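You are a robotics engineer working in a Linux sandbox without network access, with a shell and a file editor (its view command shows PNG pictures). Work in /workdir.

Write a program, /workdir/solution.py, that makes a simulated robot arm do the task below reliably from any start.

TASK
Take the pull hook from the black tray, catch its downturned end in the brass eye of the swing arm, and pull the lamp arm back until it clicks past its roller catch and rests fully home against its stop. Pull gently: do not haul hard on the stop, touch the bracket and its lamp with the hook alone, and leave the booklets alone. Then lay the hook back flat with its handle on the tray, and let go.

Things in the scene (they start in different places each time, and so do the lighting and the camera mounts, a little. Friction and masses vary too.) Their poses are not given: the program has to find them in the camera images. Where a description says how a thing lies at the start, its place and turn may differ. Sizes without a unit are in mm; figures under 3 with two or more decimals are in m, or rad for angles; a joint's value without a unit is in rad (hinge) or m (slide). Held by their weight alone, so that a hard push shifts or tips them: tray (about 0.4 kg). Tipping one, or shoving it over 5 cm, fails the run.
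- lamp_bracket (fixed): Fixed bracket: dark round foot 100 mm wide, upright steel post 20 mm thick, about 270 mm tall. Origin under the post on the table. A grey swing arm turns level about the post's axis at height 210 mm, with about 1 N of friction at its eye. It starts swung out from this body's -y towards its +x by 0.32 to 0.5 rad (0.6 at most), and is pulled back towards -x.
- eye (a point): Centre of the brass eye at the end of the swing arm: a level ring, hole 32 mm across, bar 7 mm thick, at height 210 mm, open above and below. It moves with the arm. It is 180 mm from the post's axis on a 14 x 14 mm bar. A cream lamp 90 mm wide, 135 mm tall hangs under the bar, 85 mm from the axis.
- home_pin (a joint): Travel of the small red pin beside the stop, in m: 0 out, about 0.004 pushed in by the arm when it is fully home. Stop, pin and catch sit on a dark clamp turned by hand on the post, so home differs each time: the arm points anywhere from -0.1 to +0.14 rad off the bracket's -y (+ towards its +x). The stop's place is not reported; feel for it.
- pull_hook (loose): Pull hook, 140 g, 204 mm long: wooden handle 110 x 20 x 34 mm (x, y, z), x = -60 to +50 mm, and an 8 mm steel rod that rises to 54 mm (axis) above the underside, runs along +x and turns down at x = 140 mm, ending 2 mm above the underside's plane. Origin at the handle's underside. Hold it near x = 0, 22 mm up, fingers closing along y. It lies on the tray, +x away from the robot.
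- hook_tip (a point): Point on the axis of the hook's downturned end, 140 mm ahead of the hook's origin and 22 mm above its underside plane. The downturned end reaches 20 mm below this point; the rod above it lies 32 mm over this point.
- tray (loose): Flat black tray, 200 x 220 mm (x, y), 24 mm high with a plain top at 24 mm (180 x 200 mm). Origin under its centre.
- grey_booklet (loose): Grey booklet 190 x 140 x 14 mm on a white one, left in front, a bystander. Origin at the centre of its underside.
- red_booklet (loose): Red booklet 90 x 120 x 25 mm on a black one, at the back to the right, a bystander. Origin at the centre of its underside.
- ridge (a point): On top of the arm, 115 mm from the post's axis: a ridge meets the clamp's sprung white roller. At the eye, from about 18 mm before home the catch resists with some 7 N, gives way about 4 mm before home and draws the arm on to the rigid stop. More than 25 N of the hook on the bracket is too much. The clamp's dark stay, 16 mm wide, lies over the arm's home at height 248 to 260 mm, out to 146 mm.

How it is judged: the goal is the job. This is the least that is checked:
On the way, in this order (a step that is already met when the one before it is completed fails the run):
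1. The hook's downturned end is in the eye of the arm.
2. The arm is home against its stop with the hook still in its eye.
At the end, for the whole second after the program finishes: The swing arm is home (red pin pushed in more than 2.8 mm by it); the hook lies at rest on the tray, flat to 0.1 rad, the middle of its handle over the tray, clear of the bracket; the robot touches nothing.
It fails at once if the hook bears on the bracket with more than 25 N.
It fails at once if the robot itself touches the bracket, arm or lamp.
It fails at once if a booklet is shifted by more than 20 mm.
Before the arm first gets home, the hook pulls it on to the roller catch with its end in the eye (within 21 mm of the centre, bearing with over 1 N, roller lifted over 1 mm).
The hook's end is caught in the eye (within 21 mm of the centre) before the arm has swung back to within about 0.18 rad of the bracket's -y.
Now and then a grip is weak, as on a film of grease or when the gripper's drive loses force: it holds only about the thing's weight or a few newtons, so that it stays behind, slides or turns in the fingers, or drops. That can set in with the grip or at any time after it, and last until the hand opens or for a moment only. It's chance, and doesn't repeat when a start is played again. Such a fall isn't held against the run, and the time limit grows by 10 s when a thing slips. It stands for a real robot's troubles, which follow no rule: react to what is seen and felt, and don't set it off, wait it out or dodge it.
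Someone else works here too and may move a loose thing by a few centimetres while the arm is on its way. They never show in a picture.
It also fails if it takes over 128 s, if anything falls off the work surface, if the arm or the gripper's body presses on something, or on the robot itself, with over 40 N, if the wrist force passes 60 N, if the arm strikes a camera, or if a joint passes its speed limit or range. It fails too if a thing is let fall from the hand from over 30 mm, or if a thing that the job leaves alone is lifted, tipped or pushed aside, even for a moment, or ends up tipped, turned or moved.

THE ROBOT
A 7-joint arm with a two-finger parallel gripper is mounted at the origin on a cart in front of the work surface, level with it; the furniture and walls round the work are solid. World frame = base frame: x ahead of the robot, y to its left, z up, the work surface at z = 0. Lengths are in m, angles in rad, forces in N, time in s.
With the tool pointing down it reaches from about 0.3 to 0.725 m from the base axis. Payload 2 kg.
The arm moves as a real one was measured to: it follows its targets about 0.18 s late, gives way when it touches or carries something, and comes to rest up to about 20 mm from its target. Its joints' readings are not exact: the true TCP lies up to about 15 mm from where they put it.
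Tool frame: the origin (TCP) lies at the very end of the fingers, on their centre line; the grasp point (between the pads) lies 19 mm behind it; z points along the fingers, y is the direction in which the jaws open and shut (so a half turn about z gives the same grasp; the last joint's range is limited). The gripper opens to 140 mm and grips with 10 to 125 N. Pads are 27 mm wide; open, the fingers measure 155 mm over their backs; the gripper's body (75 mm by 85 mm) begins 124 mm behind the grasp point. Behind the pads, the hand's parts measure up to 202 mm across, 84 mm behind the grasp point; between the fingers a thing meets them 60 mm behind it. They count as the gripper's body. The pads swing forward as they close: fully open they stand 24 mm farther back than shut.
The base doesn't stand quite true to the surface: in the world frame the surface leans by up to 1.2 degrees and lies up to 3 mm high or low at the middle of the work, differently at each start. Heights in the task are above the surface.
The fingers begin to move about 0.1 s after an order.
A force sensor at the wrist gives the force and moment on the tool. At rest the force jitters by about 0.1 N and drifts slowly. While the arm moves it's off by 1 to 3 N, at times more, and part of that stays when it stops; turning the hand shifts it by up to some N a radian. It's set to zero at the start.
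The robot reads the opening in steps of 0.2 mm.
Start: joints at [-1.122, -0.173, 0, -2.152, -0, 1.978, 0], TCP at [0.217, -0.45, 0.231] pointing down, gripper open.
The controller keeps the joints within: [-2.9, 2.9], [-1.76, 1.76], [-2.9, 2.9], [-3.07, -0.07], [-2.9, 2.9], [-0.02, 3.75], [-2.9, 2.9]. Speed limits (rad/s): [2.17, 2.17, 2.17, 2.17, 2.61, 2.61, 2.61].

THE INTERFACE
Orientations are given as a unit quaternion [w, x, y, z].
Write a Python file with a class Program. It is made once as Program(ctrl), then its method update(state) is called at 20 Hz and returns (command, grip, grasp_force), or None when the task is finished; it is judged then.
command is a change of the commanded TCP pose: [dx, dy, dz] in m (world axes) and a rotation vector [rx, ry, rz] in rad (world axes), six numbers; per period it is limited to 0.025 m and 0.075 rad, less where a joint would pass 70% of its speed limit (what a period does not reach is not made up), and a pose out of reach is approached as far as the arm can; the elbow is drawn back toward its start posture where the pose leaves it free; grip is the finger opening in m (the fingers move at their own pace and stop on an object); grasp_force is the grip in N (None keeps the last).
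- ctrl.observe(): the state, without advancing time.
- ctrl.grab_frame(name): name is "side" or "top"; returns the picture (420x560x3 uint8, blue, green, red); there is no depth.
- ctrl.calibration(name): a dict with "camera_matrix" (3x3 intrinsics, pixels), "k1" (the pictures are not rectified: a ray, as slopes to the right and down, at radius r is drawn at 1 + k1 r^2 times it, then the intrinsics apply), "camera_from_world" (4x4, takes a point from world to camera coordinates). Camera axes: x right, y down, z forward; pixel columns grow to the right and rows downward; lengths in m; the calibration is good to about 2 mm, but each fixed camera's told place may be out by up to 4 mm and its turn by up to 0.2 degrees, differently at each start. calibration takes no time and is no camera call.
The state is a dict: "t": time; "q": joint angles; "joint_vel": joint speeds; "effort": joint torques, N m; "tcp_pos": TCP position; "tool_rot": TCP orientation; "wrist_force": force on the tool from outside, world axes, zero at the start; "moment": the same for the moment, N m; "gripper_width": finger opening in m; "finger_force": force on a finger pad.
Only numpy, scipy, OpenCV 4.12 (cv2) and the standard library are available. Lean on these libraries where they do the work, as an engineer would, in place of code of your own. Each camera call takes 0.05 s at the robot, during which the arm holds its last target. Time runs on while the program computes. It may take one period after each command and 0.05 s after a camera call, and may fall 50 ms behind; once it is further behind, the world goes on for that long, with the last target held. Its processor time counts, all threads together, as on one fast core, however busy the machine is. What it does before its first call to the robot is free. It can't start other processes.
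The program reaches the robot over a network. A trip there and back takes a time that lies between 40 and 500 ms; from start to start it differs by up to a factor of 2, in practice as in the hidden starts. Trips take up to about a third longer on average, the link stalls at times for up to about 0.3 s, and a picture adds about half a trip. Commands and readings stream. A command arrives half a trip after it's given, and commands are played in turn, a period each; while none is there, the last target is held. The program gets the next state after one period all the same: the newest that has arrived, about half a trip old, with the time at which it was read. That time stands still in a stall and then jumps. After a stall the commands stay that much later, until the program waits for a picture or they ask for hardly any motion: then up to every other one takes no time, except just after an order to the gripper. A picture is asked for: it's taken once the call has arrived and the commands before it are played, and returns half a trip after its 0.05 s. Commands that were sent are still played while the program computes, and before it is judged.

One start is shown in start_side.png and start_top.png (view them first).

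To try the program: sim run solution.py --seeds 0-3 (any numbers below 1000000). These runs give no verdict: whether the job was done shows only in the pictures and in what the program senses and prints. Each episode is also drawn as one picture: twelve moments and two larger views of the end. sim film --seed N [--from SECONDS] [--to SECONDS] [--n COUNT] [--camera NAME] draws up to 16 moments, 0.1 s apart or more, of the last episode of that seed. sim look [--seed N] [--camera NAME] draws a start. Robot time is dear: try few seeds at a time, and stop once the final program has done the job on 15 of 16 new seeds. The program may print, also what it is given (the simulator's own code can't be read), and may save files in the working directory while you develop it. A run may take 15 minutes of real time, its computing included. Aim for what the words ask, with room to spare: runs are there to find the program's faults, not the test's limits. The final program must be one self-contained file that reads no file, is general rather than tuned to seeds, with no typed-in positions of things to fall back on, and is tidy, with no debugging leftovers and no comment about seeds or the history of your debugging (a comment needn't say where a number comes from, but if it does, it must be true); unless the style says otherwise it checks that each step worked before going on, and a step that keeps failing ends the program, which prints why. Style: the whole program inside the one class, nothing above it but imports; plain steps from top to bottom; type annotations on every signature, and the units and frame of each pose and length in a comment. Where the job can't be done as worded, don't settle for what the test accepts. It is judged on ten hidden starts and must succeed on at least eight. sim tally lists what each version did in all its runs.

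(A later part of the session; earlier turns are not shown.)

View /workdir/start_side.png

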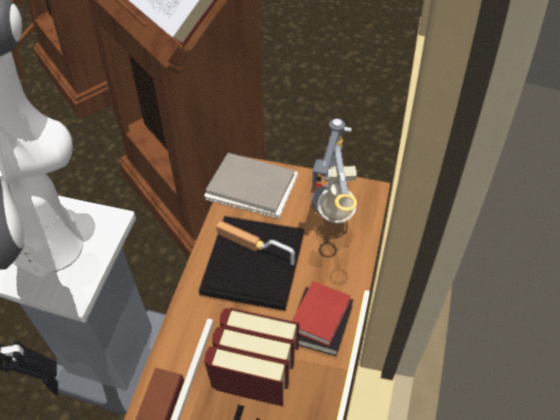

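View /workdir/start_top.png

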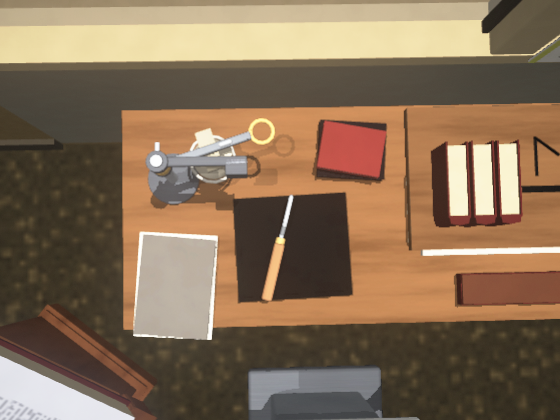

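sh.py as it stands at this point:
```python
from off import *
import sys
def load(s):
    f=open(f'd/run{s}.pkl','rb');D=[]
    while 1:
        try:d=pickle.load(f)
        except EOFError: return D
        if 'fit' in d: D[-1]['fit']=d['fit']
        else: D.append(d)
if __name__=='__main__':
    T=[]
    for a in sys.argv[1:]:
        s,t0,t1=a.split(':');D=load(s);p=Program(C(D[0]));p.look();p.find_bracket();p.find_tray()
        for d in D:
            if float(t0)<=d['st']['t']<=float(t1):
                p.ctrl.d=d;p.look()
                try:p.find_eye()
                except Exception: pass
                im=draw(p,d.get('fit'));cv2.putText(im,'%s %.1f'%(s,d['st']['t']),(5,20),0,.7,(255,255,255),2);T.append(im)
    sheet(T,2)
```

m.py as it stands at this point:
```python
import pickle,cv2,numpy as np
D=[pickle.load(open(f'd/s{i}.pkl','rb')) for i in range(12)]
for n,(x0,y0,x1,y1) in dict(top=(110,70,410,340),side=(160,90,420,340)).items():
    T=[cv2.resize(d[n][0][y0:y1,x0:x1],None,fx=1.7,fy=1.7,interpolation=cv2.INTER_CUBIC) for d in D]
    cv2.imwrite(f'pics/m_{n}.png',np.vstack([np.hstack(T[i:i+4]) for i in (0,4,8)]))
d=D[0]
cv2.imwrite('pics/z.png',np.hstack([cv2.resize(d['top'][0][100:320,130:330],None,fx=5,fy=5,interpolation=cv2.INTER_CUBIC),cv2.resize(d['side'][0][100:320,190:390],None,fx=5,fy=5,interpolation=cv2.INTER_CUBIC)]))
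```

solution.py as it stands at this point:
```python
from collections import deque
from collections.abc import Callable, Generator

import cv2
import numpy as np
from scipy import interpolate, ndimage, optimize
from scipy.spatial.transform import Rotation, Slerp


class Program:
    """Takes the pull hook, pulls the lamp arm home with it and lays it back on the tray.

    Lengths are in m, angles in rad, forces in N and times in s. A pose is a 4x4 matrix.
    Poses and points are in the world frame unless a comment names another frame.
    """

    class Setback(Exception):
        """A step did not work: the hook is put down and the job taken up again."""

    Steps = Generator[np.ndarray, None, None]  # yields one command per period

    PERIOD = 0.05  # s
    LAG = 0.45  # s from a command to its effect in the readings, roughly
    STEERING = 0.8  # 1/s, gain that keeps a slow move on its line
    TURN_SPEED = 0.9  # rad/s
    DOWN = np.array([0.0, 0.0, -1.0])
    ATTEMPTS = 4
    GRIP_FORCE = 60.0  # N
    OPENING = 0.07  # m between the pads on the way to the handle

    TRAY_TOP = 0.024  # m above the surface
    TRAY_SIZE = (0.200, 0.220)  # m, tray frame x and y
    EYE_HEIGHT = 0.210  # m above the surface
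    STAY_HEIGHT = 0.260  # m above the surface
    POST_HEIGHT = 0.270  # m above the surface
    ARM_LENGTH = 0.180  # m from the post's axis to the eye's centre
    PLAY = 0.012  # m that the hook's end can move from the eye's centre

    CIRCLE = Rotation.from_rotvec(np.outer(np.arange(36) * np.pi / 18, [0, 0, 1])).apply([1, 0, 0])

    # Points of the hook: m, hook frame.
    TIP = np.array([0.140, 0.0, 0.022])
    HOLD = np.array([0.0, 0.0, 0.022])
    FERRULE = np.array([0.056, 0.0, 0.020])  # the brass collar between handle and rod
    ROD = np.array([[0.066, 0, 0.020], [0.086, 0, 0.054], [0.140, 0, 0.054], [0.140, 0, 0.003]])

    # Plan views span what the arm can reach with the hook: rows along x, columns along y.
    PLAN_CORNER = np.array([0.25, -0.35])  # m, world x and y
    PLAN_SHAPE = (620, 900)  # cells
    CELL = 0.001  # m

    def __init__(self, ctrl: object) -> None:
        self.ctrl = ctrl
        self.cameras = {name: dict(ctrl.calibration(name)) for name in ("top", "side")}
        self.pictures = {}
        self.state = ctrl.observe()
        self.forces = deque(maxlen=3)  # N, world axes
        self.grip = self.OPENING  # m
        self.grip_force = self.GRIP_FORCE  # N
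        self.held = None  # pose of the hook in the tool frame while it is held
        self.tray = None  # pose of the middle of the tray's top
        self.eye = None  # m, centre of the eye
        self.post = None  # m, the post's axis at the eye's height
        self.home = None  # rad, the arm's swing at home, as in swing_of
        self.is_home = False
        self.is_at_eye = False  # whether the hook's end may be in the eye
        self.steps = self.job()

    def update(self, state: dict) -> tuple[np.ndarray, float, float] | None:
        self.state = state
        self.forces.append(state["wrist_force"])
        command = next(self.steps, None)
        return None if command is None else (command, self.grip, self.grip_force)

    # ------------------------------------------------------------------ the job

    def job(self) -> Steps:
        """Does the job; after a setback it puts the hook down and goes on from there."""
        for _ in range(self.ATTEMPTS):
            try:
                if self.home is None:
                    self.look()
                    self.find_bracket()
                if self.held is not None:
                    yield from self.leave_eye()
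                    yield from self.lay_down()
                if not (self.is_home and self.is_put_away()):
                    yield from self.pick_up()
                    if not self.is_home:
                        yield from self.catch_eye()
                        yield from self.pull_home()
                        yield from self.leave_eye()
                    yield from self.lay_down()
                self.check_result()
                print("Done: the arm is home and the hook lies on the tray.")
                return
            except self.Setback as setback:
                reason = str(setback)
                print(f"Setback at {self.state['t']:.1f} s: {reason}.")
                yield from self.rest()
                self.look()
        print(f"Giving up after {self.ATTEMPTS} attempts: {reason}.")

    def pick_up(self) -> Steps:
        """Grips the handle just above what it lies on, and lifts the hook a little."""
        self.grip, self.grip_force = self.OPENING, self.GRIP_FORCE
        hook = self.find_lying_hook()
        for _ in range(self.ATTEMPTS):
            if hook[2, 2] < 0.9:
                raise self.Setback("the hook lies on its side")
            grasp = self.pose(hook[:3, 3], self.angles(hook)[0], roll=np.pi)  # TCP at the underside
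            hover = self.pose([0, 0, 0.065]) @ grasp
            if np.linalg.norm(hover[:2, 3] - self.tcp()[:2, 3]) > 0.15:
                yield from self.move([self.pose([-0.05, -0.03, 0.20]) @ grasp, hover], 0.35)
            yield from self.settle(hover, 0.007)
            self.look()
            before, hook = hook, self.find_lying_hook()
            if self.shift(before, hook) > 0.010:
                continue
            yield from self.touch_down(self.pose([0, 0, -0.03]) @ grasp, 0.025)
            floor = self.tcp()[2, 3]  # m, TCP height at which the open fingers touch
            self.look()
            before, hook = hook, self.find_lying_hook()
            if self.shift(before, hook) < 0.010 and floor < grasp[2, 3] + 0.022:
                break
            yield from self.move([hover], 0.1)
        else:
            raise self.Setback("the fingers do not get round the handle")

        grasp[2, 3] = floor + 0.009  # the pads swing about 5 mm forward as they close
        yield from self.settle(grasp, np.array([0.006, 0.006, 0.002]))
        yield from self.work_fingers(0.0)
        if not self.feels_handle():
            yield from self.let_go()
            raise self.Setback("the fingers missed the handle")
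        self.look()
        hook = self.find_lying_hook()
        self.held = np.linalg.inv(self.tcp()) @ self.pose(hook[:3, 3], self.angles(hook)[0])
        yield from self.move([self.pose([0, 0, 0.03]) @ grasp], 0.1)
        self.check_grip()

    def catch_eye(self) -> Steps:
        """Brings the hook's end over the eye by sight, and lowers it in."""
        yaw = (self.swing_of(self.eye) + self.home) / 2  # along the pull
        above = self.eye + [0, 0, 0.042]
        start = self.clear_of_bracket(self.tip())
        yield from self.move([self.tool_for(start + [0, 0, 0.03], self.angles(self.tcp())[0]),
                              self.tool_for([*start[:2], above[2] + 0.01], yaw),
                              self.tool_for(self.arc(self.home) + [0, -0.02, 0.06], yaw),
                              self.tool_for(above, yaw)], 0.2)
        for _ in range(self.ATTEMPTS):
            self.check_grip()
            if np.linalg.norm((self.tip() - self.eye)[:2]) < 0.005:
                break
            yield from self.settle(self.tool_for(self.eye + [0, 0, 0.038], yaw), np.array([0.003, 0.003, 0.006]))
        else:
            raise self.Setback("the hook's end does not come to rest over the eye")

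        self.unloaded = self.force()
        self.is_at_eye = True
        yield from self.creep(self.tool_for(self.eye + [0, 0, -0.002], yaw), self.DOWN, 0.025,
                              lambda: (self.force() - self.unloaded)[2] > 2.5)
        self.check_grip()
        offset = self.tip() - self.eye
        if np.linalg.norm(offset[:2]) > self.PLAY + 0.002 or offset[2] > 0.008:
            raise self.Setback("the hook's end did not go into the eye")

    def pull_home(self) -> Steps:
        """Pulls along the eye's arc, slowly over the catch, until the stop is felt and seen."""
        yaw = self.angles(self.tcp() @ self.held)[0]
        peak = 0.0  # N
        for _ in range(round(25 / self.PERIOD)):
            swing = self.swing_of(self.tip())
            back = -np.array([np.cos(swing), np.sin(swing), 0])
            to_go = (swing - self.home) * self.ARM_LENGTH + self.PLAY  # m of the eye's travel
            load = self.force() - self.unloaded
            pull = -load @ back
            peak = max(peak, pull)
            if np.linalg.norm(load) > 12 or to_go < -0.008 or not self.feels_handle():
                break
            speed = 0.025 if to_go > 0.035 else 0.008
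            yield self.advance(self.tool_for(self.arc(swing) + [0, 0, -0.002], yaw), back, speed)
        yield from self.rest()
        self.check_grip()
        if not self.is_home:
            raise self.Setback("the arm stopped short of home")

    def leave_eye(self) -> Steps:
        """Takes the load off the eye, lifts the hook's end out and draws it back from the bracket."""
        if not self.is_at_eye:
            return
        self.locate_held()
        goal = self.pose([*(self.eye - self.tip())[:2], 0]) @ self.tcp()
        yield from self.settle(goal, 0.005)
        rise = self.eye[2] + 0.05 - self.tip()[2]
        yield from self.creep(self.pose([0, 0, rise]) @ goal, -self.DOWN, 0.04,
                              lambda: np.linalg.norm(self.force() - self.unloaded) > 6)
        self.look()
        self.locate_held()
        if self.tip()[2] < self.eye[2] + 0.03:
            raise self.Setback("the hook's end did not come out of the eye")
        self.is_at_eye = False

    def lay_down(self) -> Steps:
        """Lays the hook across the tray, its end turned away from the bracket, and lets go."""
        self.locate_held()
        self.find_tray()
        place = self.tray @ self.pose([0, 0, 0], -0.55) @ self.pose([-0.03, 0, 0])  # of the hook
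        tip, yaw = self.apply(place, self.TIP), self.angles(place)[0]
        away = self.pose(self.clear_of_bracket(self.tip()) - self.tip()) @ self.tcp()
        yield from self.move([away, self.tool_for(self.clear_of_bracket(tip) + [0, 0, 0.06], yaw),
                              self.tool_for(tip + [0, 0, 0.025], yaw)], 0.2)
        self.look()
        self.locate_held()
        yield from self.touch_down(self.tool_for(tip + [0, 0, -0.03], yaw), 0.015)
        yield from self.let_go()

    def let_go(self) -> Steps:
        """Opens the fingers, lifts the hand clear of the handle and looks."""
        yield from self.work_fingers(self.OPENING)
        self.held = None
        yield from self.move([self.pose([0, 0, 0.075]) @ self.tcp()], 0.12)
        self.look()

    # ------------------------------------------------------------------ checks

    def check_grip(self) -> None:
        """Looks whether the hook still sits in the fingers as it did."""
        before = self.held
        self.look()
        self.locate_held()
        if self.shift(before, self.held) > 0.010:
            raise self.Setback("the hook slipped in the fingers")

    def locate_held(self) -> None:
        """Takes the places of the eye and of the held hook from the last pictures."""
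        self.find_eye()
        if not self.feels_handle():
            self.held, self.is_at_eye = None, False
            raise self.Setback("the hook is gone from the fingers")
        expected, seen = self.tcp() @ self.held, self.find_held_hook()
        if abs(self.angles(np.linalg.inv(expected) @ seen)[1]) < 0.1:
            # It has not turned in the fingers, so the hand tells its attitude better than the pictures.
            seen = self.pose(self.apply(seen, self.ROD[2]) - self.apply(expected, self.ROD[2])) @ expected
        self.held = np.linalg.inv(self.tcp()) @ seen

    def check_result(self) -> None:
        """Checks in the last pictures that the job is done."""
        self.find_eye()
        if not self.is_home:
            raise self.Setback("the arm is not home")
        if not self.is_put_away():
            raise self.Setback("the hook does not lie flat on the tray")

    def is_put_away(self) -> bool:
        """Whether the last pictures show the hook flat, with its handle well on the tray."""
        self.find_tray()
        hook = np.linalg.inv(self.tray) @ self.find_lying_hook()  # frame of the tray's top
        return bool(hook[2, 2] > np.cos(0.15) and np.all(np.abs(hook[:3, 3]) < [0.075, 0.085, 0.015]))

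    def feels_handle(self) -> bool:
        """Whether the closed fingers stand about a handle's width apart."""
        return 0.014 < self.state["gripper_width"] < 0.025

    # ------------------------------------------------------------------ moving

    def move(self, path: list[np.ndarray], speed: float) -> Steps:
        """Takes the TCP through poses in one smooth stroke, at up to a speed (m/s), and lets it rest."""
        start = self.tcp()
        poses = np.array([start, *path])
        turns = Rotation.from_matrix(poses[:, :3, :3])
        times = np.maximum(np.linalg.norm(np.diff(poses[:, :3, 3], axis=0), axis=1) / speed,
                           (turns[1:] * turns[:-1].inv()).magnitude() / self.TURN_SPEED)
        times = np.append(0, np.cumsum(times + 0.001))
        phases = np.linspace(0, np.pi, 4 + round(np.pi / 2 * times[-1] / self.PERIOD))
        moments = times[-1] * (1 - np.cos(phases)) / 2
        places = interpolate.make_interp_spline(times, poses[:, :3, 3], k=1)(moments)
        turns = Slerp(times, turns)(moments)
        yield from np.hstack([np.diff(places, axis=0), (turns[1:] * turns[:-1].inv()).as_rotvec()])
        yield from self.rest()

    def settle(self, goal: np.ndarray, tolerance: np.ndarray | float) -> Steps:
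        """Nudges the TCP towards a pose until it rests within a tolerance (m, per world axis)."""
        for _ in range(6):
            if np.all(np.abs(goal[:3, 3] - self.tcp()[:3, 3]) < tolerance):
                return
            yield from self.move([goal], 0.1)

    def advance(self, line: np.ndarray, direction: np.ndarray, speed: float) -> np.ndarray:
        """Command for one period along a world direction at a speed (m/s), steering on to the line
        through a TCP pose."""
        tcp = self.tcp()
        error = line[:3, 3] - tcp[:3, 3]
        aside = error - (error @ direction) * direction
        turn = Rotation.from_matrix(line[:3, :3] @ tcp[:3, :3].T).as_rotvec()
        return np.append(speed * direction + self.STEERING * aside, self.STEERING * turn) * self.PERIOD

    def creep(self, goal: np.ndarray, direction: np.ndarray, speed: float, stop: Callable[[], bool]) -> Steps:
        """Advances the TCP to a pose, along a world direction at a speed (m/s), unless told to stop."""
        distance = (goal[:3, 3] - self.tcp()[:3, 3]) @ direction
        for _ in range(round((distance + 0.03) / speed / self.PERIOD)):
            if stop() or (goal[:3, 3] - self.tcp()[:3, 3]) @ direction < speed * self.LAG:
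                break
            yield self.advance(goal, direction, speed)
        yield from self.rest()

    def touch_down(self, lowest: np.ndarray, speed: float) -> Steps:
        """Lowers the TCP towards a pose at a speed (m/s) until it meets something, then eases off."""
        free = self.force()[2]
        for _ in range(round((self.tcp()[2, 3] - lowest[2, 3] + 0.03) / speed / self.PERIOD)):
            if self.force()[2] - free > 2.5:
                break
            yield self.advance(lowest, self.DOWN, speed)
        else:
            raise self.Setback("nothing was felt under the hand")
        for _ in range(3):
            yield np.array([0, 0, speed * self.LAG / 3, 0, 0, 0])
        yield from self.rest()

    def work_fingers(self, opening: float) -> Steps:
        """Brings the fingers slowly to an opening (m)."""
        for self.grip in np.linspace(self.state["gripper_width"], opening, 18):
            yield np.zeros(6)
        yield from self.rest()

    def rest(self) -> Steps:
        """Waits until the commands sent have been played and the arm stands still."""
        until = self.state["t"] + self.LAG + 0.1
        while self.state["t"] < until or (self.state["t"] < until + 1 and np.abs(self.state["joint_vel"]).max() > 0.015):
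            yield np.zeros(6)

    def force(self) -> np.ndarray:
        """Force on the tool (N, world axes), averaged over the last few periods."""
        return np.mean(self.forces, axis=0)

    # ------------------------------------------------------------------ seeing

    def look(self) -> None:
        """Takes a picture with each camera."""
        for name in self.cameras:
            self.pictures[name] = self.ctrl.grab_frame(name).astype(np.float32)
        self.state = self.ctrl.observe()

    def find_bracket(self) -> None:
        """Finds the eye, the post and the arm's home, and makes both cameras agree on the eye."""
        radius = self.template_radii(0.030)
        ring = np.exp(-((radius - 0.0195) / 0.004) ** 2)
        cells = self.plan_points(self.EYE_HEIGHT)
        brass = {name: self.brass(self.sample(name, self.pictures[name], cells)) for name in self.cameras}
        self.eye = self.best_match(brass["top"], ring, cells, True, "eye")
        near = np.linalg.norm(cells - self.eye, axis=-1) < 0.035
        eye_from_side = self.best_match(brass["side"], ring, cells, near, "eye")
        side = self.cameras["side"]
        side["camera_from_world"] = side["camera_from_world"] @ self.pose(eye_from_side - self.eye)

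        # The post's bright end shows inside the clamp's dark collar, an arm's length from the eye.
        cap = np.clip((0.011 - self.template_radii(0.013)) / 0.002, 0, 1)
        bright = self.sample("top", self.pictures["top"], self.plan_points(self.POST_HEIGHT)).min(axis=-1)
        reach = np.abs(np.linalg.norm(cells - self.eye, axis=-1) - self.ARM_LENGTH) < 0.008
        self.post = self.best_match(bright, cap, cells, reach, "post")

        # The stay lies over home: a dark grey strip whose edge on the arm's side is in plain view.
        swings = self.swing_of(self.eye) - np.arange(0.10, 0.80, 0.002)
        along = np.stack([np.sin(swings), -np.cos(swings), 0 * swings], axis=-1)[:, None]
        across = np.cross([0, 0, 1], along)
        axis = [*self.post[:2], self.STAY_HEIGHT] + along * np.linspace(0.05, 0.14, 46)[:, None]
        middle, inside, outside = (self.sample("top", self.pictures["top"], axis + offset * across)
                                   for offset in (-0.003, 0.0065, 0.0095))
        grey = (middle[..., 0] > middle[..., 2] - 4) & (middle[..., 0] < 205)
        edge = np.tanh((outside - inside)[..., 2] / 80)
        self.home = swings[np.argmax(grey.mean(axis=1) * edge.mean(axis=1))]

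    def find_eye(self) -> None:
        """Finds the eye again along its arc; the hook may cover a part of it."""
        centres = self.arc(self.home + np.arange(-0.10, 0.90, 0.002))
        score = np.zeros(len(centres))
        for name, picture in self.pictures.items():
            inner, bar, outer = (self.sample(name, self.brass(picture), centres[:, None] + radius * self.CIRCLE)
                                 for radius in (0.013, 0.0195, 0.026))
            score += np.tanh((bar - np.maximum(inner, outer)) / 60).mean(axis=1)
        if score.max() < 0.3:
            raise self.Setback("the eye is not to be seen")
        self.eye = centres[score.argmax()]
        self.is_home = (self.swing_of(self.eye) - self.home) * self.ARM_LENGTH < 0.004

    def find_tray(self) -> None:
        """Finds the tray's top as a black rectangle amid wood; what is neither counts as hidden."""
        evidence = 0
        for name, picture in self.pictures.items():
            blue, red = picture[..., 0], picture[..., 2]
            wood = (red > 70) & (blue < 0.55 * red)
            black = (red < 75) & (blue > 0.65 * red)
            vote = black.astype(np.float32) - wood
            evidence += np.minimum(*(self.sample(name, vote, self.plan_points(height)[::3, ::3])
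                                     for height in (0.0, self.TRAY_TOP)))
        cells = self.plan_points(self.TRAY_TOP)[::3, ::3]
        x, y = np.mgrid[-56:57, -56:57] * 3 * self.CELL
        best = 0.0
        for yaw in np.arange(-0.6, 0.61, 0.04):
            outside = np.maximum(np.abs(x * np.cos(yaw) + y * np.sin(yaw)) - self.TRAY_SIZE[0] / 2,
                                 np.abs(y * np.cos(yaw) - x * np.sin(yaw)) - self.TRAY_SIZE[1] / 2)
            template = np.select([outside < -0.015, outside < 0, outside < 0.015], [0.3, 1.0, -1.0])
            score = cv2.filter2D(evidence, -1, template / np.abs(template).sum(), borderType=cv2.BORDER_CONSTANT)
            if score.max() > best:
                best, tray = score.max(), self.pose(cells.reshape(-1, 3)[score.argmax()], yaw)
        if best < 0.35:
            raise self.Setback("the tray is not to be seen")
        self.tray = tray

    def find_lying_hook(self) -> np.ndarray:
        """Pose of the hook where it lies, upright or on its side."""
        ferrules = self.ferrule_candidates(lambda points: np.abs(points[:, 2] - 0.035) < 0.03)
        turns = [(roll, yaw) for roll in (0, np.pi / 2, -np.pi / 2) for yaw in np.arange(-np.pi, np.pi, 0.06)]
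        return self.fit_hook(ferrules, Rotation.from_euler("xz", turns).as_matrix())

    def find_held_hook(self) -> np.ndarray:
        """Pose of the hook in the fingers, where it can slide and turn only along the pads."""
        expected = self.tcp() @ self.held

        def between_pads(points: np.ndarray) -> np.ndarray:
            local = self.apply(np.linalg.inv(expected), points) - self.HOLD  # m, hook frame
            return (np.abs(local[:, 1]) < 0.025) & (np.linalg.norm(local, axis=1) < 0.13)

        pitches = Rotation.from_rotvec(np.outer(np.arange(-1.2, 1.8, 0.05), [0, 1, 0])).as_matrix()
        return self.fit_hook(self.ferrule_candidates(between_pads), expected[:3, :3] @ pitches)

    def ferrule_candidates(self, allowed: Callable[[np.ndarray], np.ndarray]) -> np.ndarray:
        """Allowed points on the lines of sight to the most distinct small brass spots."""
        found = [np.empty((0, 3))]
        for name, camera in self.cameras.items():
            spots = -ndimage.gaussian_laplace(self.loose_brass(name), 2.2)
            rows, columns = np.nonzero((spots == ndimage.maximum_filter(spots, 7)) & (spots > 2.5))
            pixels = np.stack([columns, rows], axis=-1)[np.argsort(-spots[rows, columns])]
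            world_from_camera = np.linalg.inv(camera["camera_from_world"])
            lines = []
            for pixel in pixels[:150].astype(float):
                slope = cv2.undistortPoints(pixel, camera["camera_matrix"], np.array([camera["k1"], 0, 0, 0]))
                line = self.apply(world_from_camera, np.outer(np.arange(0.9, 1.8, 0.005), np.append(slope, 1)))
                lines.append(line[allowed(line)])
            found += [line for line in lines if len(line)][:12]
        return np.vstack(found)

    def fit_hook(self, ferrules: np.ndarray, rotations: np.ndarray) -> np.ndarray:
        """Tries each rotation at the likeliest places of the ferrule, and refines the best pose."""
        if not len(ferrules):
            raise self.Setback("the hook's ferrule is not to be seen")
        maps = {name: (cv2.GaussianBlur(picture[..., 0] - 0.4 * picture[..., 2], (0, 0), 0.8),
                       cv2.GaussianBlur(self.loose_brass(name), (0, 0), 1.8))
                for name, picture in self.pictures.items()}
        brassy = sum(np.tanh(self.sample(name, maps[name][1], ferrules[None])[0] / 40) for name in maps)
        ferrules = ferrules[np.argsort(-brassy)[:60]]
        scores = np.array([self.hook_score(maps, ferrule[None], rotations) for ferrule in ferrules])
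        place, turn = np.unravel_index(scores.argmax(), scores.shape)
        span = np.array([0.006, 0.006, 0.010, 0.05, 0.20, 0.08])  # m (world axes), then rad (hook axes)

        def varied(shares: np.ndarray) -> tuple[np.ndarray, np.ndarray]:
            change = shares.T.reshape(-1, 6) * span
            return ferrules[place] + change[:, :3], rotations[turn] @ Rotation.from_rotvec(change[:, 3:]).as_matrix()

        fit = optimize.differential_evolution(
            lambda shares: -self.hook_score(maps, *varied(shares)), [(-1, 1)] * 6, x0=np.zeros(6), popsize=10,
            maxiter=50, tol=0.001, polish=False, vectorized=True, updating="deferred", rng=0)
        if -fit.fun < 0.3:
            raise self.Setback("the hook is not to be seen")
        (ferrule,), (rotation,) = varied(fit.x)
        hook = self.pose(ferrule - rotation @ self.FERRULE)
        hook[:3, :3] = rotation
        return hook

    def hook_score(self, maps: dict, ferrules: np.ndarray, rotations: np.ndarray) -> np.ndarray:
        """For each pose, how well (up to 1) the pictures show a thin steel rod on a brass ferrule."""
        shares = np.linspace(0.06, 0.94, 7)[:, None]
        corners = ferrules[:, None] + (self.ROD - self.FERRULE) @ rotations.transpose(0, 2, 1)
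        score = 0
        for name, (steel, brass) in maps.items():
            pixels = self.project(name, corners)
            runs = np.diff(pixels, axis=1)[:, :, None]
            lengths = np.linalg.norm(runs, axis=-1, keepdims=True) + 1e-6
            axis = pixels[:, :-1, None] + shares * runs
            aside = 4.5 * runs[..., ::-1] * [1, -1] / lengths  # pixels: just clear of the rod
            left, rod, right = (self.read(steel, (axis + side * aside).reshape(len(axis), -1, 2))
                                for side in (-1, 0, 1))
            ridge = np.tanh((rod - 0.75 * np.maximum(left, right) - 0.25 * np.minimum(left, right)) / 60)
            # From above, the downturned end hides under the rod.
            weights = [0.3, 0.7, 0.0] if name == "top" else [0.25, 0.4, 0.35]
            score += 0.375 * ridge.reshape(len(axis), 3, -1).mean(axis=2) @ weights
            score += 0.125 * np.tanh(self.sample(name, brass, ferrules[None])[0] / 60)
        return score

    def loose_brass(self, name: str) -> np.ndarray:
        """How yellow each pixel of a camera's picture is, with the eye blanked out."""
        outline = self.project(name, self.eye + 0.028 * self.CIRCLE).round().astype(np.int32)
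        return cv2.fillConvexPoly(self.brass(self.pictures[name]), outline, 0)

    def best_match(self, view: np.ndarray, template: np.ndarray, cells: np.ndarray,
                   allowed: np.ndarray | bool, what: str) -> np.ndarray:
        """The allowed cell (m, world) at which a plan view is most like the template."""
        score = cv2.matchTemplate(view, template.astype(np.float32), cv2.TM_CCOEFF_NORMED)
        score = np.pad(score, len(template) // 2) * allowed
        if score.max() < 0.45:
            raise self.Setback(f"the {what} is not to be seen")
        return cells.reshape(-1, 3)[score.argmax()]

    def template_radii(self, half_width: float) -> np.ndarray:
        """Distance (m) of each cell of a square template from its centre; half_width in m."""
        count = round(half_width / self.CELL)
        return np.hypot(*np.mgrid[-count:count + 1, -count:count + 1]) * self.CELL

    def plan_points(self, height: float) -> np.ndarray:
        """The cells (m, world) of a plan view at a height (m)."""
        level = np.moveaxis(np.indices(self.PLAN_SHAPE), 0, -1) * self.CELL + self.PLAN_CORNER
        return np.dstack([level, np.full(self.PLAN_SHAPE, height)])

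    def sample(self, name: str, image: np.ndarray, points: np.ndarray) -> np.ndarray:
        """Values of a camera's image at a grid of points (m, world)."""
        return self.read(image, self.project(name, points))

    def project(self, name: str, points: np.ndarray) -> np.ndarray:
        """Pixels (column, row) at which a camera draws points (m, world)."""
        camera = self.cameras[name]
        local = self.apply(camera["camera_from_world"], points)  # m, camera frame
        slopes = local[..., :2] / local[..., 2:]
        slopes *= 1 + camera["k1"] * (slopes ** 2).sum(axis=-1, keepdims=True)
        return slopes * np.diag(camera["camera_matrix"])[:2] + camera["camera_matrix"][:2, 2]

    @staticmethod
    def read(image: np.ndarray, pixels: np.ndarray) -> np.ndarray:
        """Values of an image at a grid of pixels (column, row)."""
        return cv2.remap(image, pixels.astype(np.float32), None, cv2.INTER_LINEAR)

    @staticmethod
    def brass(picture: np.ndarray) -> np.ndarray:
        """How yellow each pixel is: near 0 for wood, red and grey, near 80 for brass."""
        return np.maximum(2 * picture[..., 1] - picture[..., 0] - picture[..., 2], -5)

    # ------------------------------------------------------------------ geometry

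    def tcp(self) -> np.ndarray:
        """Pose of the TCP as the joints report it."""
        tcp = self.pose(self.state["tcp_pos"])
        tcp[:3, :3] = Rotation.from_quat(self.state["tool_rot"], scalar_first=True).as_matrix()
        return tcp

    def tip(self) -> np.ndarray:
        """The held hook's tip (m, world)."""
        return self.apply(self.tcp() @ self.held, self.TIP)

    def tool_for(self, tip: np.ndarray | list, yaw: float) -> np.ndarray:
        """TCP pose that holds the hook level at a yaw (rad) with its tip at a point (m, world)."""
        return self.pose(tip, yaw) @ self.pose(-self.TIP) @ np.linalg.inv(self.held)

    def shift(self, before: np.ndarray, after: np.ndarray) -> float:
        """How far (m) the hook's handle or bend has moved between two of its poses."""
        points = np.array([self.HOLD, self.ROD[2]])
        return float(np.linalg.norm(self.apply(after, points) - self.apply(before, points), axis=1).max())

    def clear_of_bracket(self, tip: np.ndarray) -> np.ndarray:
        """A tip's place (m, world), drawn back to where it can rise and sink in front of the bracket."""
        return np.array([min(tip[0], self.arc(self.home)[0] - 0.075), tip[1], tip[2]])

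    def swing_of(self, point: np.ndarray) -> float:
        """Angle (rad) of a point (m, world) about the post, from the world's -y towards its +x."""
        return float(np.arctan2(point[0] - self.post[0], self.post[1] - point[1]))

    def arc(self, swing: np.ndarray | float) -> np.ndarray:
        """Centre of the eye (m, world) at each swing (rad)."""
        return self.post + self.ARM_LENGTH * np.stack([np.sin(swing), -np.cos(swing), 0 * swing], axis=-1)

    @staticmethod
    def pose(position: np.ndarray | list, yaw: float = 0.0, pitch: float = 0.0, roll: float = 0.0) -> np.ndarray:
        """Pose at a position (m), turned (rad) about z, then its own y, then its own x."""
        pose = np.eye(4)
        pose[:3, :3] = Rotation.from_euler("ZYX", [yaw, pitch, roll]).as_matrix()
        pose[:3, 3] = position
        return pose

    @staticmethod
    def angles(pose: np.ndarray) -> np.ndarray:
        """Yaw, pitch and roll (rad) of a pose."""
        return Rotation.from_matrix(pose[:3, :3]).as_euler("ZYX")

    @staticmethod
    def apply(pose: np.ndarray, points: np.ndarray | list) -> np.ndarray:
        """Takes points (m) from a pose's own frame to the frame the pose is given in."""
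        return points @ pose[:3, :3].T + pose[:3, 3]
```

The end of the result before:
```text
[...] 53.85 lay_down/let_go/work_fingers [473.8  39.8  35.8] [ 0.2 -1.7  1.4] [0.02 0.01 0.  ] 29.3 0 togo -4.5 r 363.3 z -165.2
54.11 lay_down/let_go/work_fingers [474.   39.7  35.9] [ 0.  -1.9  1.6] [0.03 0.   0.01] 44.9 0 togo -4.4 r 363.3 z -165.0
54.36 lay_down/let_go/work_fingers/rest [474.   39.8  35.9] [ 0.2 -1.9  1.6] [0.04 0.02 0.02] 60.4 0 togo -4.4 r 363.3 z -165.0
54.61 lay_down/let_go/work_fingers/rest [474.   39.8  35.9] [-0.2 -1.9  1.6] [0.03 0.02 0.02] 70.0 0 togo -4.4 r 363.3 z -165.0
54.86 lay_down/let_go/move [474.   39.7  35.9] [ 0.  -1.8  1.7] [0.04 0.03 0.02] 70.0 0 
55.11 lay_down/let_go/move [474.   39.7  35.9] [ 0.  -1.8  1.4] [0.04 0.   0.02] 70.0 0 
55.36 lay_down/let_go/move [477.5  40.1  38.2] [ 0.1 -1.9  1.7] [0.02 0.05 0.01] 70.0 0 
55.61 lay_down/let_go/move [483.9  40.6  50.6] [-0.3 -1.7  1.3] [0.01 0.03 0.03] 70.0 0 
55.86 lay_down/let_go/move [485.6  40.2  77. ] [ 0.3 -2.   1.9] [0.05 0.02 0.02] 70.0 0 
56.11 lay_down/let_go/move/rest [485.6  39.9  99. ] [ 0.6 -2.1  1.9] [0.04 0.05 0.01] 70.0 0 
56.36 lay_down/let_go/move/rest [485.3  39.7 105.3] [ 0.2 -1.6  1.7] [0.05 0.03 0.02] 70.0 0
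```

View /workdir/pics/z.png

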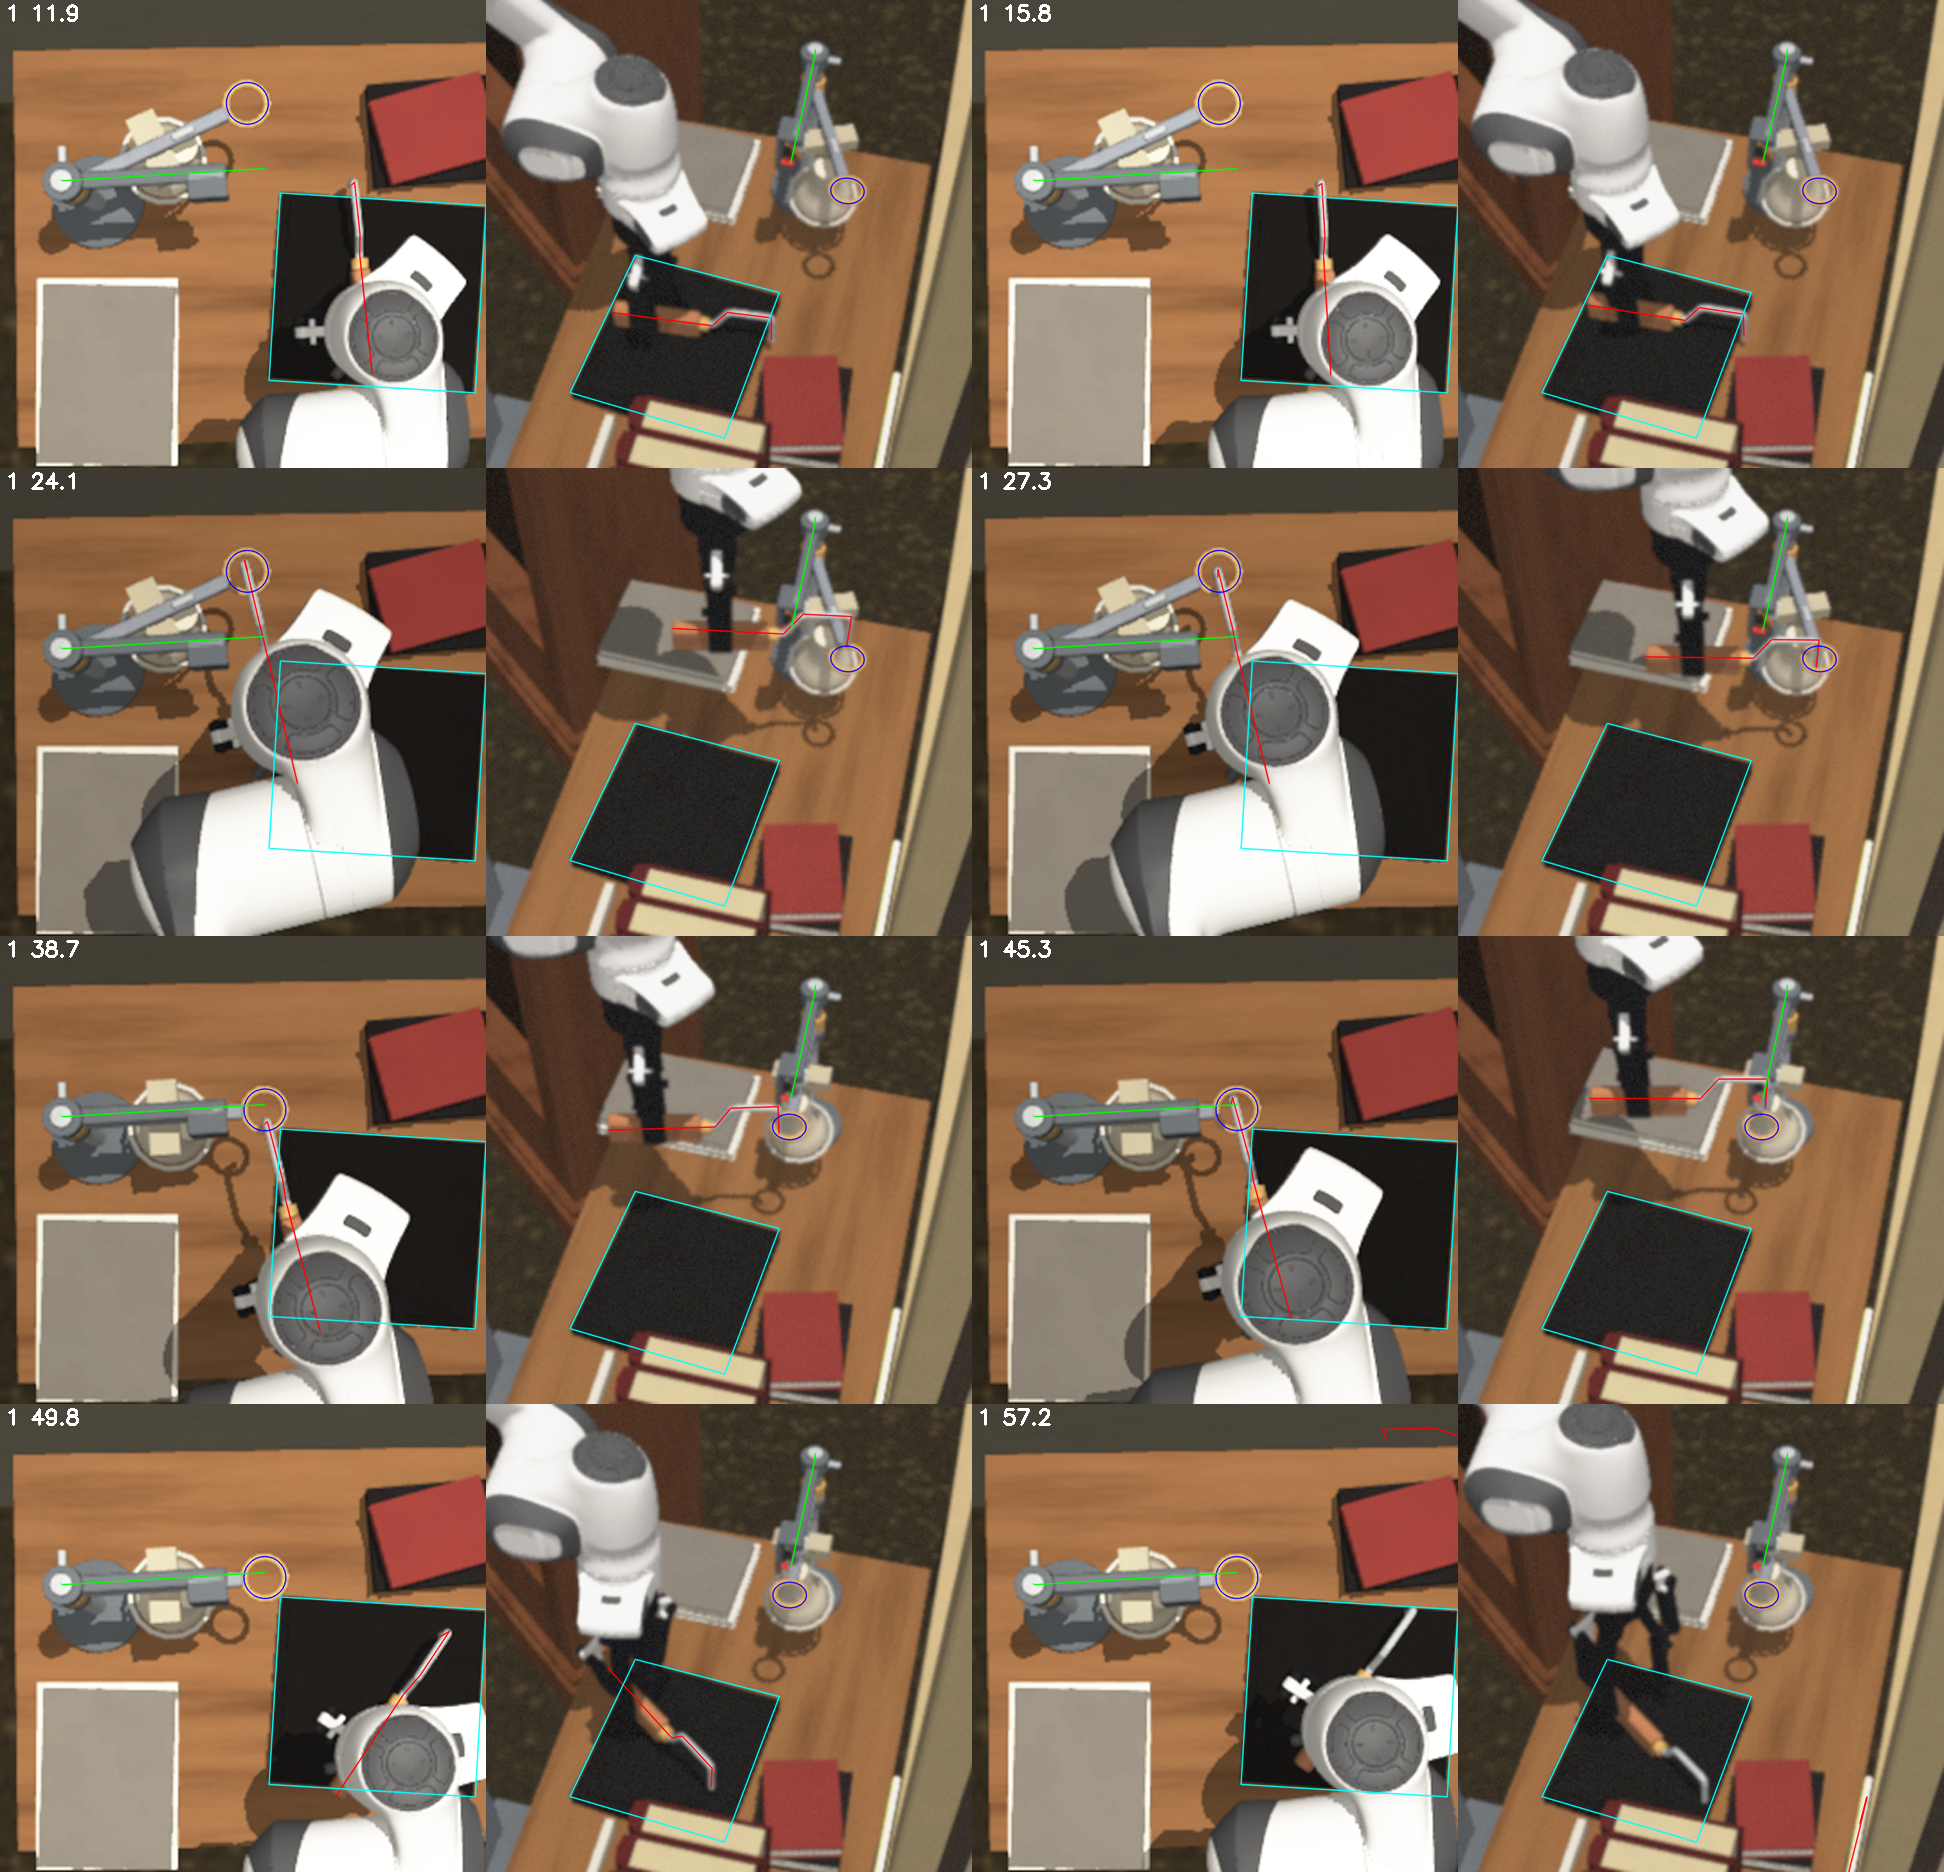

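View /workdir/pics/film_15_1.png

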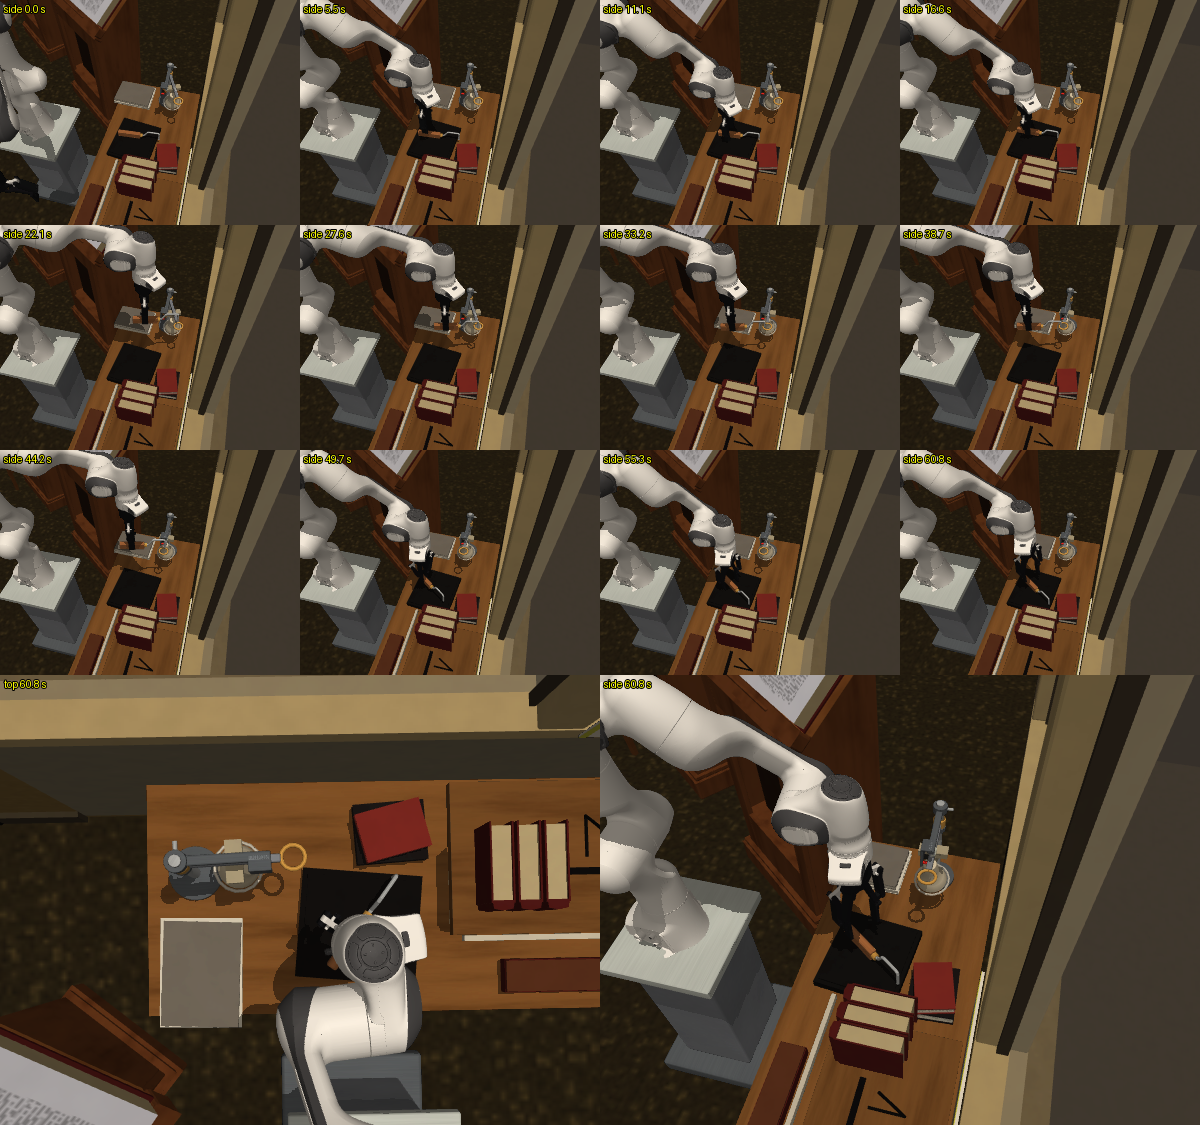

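```bash
cd /workdir; cat > edl.py <<'E'
import re
s=open('solution.py').read()
def R(a,b):
    global s
    assert s.count(a)==1,(s.count(a),a); s=s.replace(a,b)
def F(name,new):
    global s
    m=re.search(r'    def %s\(.*?\n\n(?=    def |    @|    # ---)'%name,s,re.S); assert m,name
    s=s[:m.start()]+(new.strip('\n')+'\n\n' if new else '')+s[m.end():]
def W(): open('solution.py','w').write(s)
E
cat > ed.py <<'E'
from edl import *
F('find_lying_hook','''
    def find_lying_hook(self) -> np.ndarray:
        """Pose of the hook where it lies, upright or on its side."""
        # Any thin bright line in the top picture may be the level part of the rod.
        steel = self.steel(self.pictures["top"])
        cells = self.plan_points(0.06)[::2, ::2]
        view = self.sample("top", steel, cells)
        xx, xy, yy = (ndimage.gaussian_filter(view, 2.0, order) for order in ((2, 0), (1, 1), (0, 2)))
        line = np.hypot(xx - yy, 2 * xy) - xx - yy
        line *= (line == ndimage.maximum_filter(line, 3)) & (ndimage.white_tophat(view, 9) > 20)
        peaks = np.unravel_index(np.argsort(-line, axis=None)[:120], line.shape)
        headings = np.arctan2(2 * xy, xx - yy)[peaks] / 2

        camera = np.linalg.inv(self.cameras["top"]["camera_from_world"])[:3, 3]
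        sights = (cells[peaks] - camera) / (cells[peaks] - camera)[:, 2:]
        poses = []
        for roll, lowest in ((0.0, 0.046), (np.pi / 2, 0.0), (-np.pi / 2, 0.0)):
            for flip in (0, np.pi):
                turns = Rotation.from_euler("xz", [(roll, heading + flip) for heading in headings]).as_matrix()
                for height, along in product(lowest + np.arange(0, 0.06, 0.008), (0.092, 0.106, 0.120, 0.134)):
                    places = camera + sights * (height - camera[2]) - turns @ [along, 0, self.ROD[2, 2]]
                    poses.append(np.dstack([turns, places]))
        poses = np.vstack(poses)
        return self.fit_hook(poses, np.zeros(len(poses)))
''')
F('find_held_hook','''
    def find_held_hook(self) -> np.ndarray:
        """Pose of the hook in the fingers, where it can slide and turn only along the pads."""
        expected = self.tcp() @ self.held
        slides = np.mgrid[-0.024:0.05:0.006, -0.012:0.013:0.006, -0.024:0.017:0.008].reshape(3, -1).T  # m, hook frame
        poses, doubts = [], []
        for pitch in np.arange(-0.9, 1.7, 0.06):
            turned = np.tile((expected @ self.pose(self.HOLD, pitch=pitch) @ self.pose(-self.HOLD))[:3], (len(slides), 1, 1))
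            turned[:, :, 3] += slides @ expected[:3, :3].T
            poses.append(turned)
            doubts.append(np.minimum(0.08, 2 * np.linalg.norm(slides, axis=1) + 0.2 * abs(pitch)))
        return self.fit_hook(np.vstack(poses), np.concatenate(doubts))
''')
F('ferrule_candidates','')
F('fit_hook','''
    def fit_hook(self, poses: np.ndarray, doubts: np.ndarray) -> np.ndarray:
        """Refines whichever of many poses of the hook (3x4 each) scores best, less the doubt about it."""
        maps = {name: (cv2.GaussianBlur(self.steel(picture), (0, 0), 0.8),
                       cv2.GaussianBlur(self.loose_brass(name), (0, 0), 1.8),
                       cv2.GaussianBlur(self.wood(picture), (0, 0), 1.5))
                for name, picture in self.pictures.items()}
        scores = np.concatenate([self.hook_score(maps, batch) for batch in np.array_split(poses, 40)]) - doubts
        start = poses[scores.argmax()]
        pivot = self.ROD.mean(axis=0)  # m, hook frame
        span = np.array([0.010, 0.006, 0.010, 0.03, 0.20, 0.12])  # m, then rad, both in hook axes

        def varied(shares: np.ndarray) -> np.ndarray:
            change = shares.T.reshape(-1, 6) * span
            turns = start[:, :3] @ Rotation.from_rotvec(change[:, 3:]).as_matrix()
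            return np.dstack([turns, self.apply(start, pivot + change[:, :3]) - turns @ pivot])

        fit = optimize.differential_evolution(
            lambda shares: -self.hook_score(maps, varied(shares)), [(-1, 1)] * 6, x0=np.zeros(6), popsize=10,
            maxiter=50, tol=0.001, polish=False, vectorized=True, updating="deferred", rng=0)
        if -fit.fun < 0.4:
            raise self.Setback("the hook is not to be seen")
        return np.vstack([varied(fit.x)[0], [0, 0, 0, 1]])
''')
F('hook_score','''
    def hook_score(self, maps: dict, poses: np.ndarray) -> np.ndarray:
        """For each pose (3x4), how well (up to 1) the pictures show the rod, the ferrule and the handle."""
        marks = np.vstack([self.ROD, self.FERRULE, self.HANDLE])
        marks = marks @ poses[:, :, :3].transpose(0, 2, 1) + poses[:, None, :, 3]
        score = 0
        for name, (steel, brass, wood) in maps.items():
            corners, ferrule, handle = np.split(self.project(name, marks), [4, 5], axis=1)
            runs = np.diff(corners, axis=1)[:, :, None]
            lengths = np.linalg.norm(runs, axis=-1, keepdims=True) + 1e-6
            axis = corners[:, :-1, None] + np.linspace(0.06, 0.94, 7)[:, None] * runs
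            aside = 4.5 * runs[..., ::-1] * [1, -1] / lengths  # pixels: just clear of the rod
            left, rod, right = (self.read(steel, (axis + side * aside).reshape(len(axis), -1, 2))
                                for side in (-1, 0, 1))
            ridge = np.tanh((rod - 0.75 * np.maximum(left, right) - 0.25 * np.minimum(left, right)) / 50)
            # From above, the downturned end hides under the rod.
            weights = [0.3, 0.7, 0.0] if name == "top" else [0.25, 0.4, 0.35]
            score += 0.33 * ridge.reshape(len(axis), 3, -1).mean(axis=2) @ weights
            score += 0.11 * np.tanh(self.read(brass, ferrule)[:, 0] / 45)
            score += 0.06 * self.read(wood, handle).mean(axis=1)
        return score
''')
R("from collections.abc import Callable, Generator\n","from collections.abc import Callable, Generator\nfrom itertools import product\n")
R("    FERRULE =","    HANDLE = np.array([[-0.045, 0, 0.02], [0.03, 0, 0.02], [0.042, 0, 0.02]])  # clear of the pads\n    FERRULE =")
R('''    @staticmethod
    def brass(''','''    @staticmethod
    def steel(picture: np.ndarray) -> np.ndarray:
        """How pale and bluish each pixel is."""
        return picture[..., 0] - 0.4 * picture[..., 2]

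    @staticmethod
    def wood(picture: np.ndarray) -> np.ndarray:
        """1 where a pixel has the colour of wood, else 0."""
        return np.float32((picture[..., 2] > 70) & (picture[..., 0] < 0.6 * picture[..., 2]))

    @staticmethod
    def brass(''')
R('''            blue, red = picture[..., 0], picture[..., 2]
            wood = (red > 70) & (blue < 0.55 * red)
            black = (red < 75) & (blue > 0.65 * red)
            vote = black.astype(np.float32) - wood
''','''            black = (picture[..., 2] < 75) & (picture[..., 0] > 0.65 * picture[..., 2])
            vote = black - self.wood(picture)
''')
W()
E
python3 ed.py
cat > cal.py <<'E'
from sh import *
from scipy.optimize import minimize
S=[]
def add(d0,d):
    p=Program(C(d0));p.look();p.find_bracket();p.ctrl.d=d;p.look();p.find_eye()
    o=p.hook_score
    def hs(m,q): p.m=m;return o(m,q)
    p.hook_score=hs;t=time.process_time();h=p.find_lying_hook();print(h[:3,3],p.angles(h),o(p.m,h[None,:3]),round(time.process_time()-t,2));S.append([p,np.r_[h[:3,3],p.angles(h)[0]/10]*1e3])
for i in range(12): d=pickle.load(open(f'd/s{i}.pkl','rb'));add(d,d)
for i in (0,1): D=load(i);add(D[0],D[-1]);add(D[0],D[2])
add(D[0],D[-2])
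def sc(p,x): return -p.hook_score(p.m,p.pose(x[:3]/1e3,x[3]/100)[None,:3])[0]
def shape(v):
    v=v/1e3;Program.FERRULE=np.array([v[0],0,v[1]]);Program.ROD=np.array([[v[2],0,v[1]],[v[3],0,.054],[.14,0,.054],[.14,0,.003]])
v=np.array([56,20,66,86.])
NM=lambda f,x:minimize(f,x,method='Nelder-Mead',options=dict(initial_simplex=np.vstack([x,x+np.eye(len(x))*2]),xatol=.05,fatol=1e-4))
for k in range(5):
    for s in S: s[1]=NM(lambda x:sc(s[0],x),s[1]).x
    r=NM(lambda v:(shape(v),np.mean([sc(*s) for s in S]))[1],v);v=r.x;shape(v);print(v,r.fun)
for p,_ in S: h=p.find_lying_hook();print(h[:3,3],p.angles(h))
E
python3 cal.py
```

```text
[0.445  0.0347 0.023 ] [-0.1923  0.0178  0.0232] [0.9235] 0.26
[0.4679 0.0452 0.0256] [0.0702 0.0047 0.0274] [0.8885] 0.24
[0.4425 0.0797 0.02  ] [0.1122 0.0011 0.0228] [0.9022] 0.25
[0.4199 0.0461 0.0204] [-0.0285 -0.0085  0.0254] [0.9088] 0.26
[0.464  0.0671 0.0181] [ 0.1283 -0.0604  0.0263] [0.8486] 0.27
[ 0.4486 -0.0084  0.0167] [ 0.3637 -0.0451  0.0252] [0.9041] 0.21
[0.4373 0.0671 0.0242] [ 0.1962 -0.0244  0.0225] [0.8983] 0.25
[0.4556 0.0433 0.0191] [-0.0525 -0.0255  0.0174] [0.9136] 0.28
[0.4256 0.061  0.0274] [-0.1735  0.0349  0.012 ] [0.9297] 0.25
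[0.4554 0.0145 0.0236] [ 0.1711 -0.0259  0.0222] [0.9043] 0.27
[0.4477 0.0577 0.0257] [0.225  0.0029 0.0097] [0.9181] 0.25
[0.4127 0.1148 0.0205] [-0.1156  0.0021  0.0123] [0.8652] 0.25
[0.4411 0.0793 0.0306] [-0.469   0.0882  0.0288] [0.8191] 0.27
[0.4474 0.0362 0.0243] [-0.2066  0.0226  0.029 ] [0.8296] 0.28
[0.47   0.05   0.0335] [-0.6657  0.0692 -0.0096] [0.7161] 0.25
[0.4686 0.0449 0.0248] [ 0.0728 -0.0039  0.0248] [0.7849] 0.25
[0.47   0.0505 0.0328] [-0.6645  0.0627  0.0022] [0.715] 0.25
[55.7975 23.0651 66.0444 90.6681] -0.8657321737754426
[55.7975 23.0651 66.0444 90.6681] -0.8662196229845095
[55.7975 23.0651 66.0444 90.6681] -0.8662787454671529
[55.7972 23.0539 66.0252 90.7361] -0.8662943524284208
[55.7972 23.0539 66.0252 90.7361] -0.8663206892775948
[0.4462 0.035  0.0207] [-0.199  -0.0127  0.0235]
[0.469  0.0436 0.0235] [ 0.0653 -0.026  -0.0175]
[0.4434 0.0791 0.015 ] [ 0.1197 -0.0504  0.0228]
[0.4211 0.046  0.0152] [-0.0263 -0.0672  0.026 ]
[0.4643 0.0668 0.0172] [ 0.132  -0.0758  0.021 ]
[ 0.4488 -0.0086  0.0157] [ 0.3566 -0.0629  0.0016]
[0.4378 0.0673 0.0224] [ 0.194  -0.037   0.0122]
[0.4561 0.0426 0.0157] [-0.0383 -0.0563  0.0288]
[0.4272 0.0612 0.0204] [-0.1711 -0.0353  0.0251]
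[0.456  0.0139 0.0219] [ 0.1715 -0.0395  0.0106]
[0.4495 0.0587 0.0201] [ 0.2169 -0.0565  0.0083]
[0.4134 0.1136 0.0159] [-0.1051 -0.0429  0.0089]
[0.4433 0.0792 0.0226] [-0.4795 -0.0034  0.025 ]
[0.4492 0.0361 0.0181] [-0.2123 -0.0482  0.029 ]
[0.4713 0.0493 0.0289] [-0.6696  0.0068 -0.018 ]
[0.4695 0.0446 0.0228] [ 0.0666 -0.0317  0.0035]
[0.4718 0.0496 0.0289] [-0.6719  0.0065 -0.0102]
```

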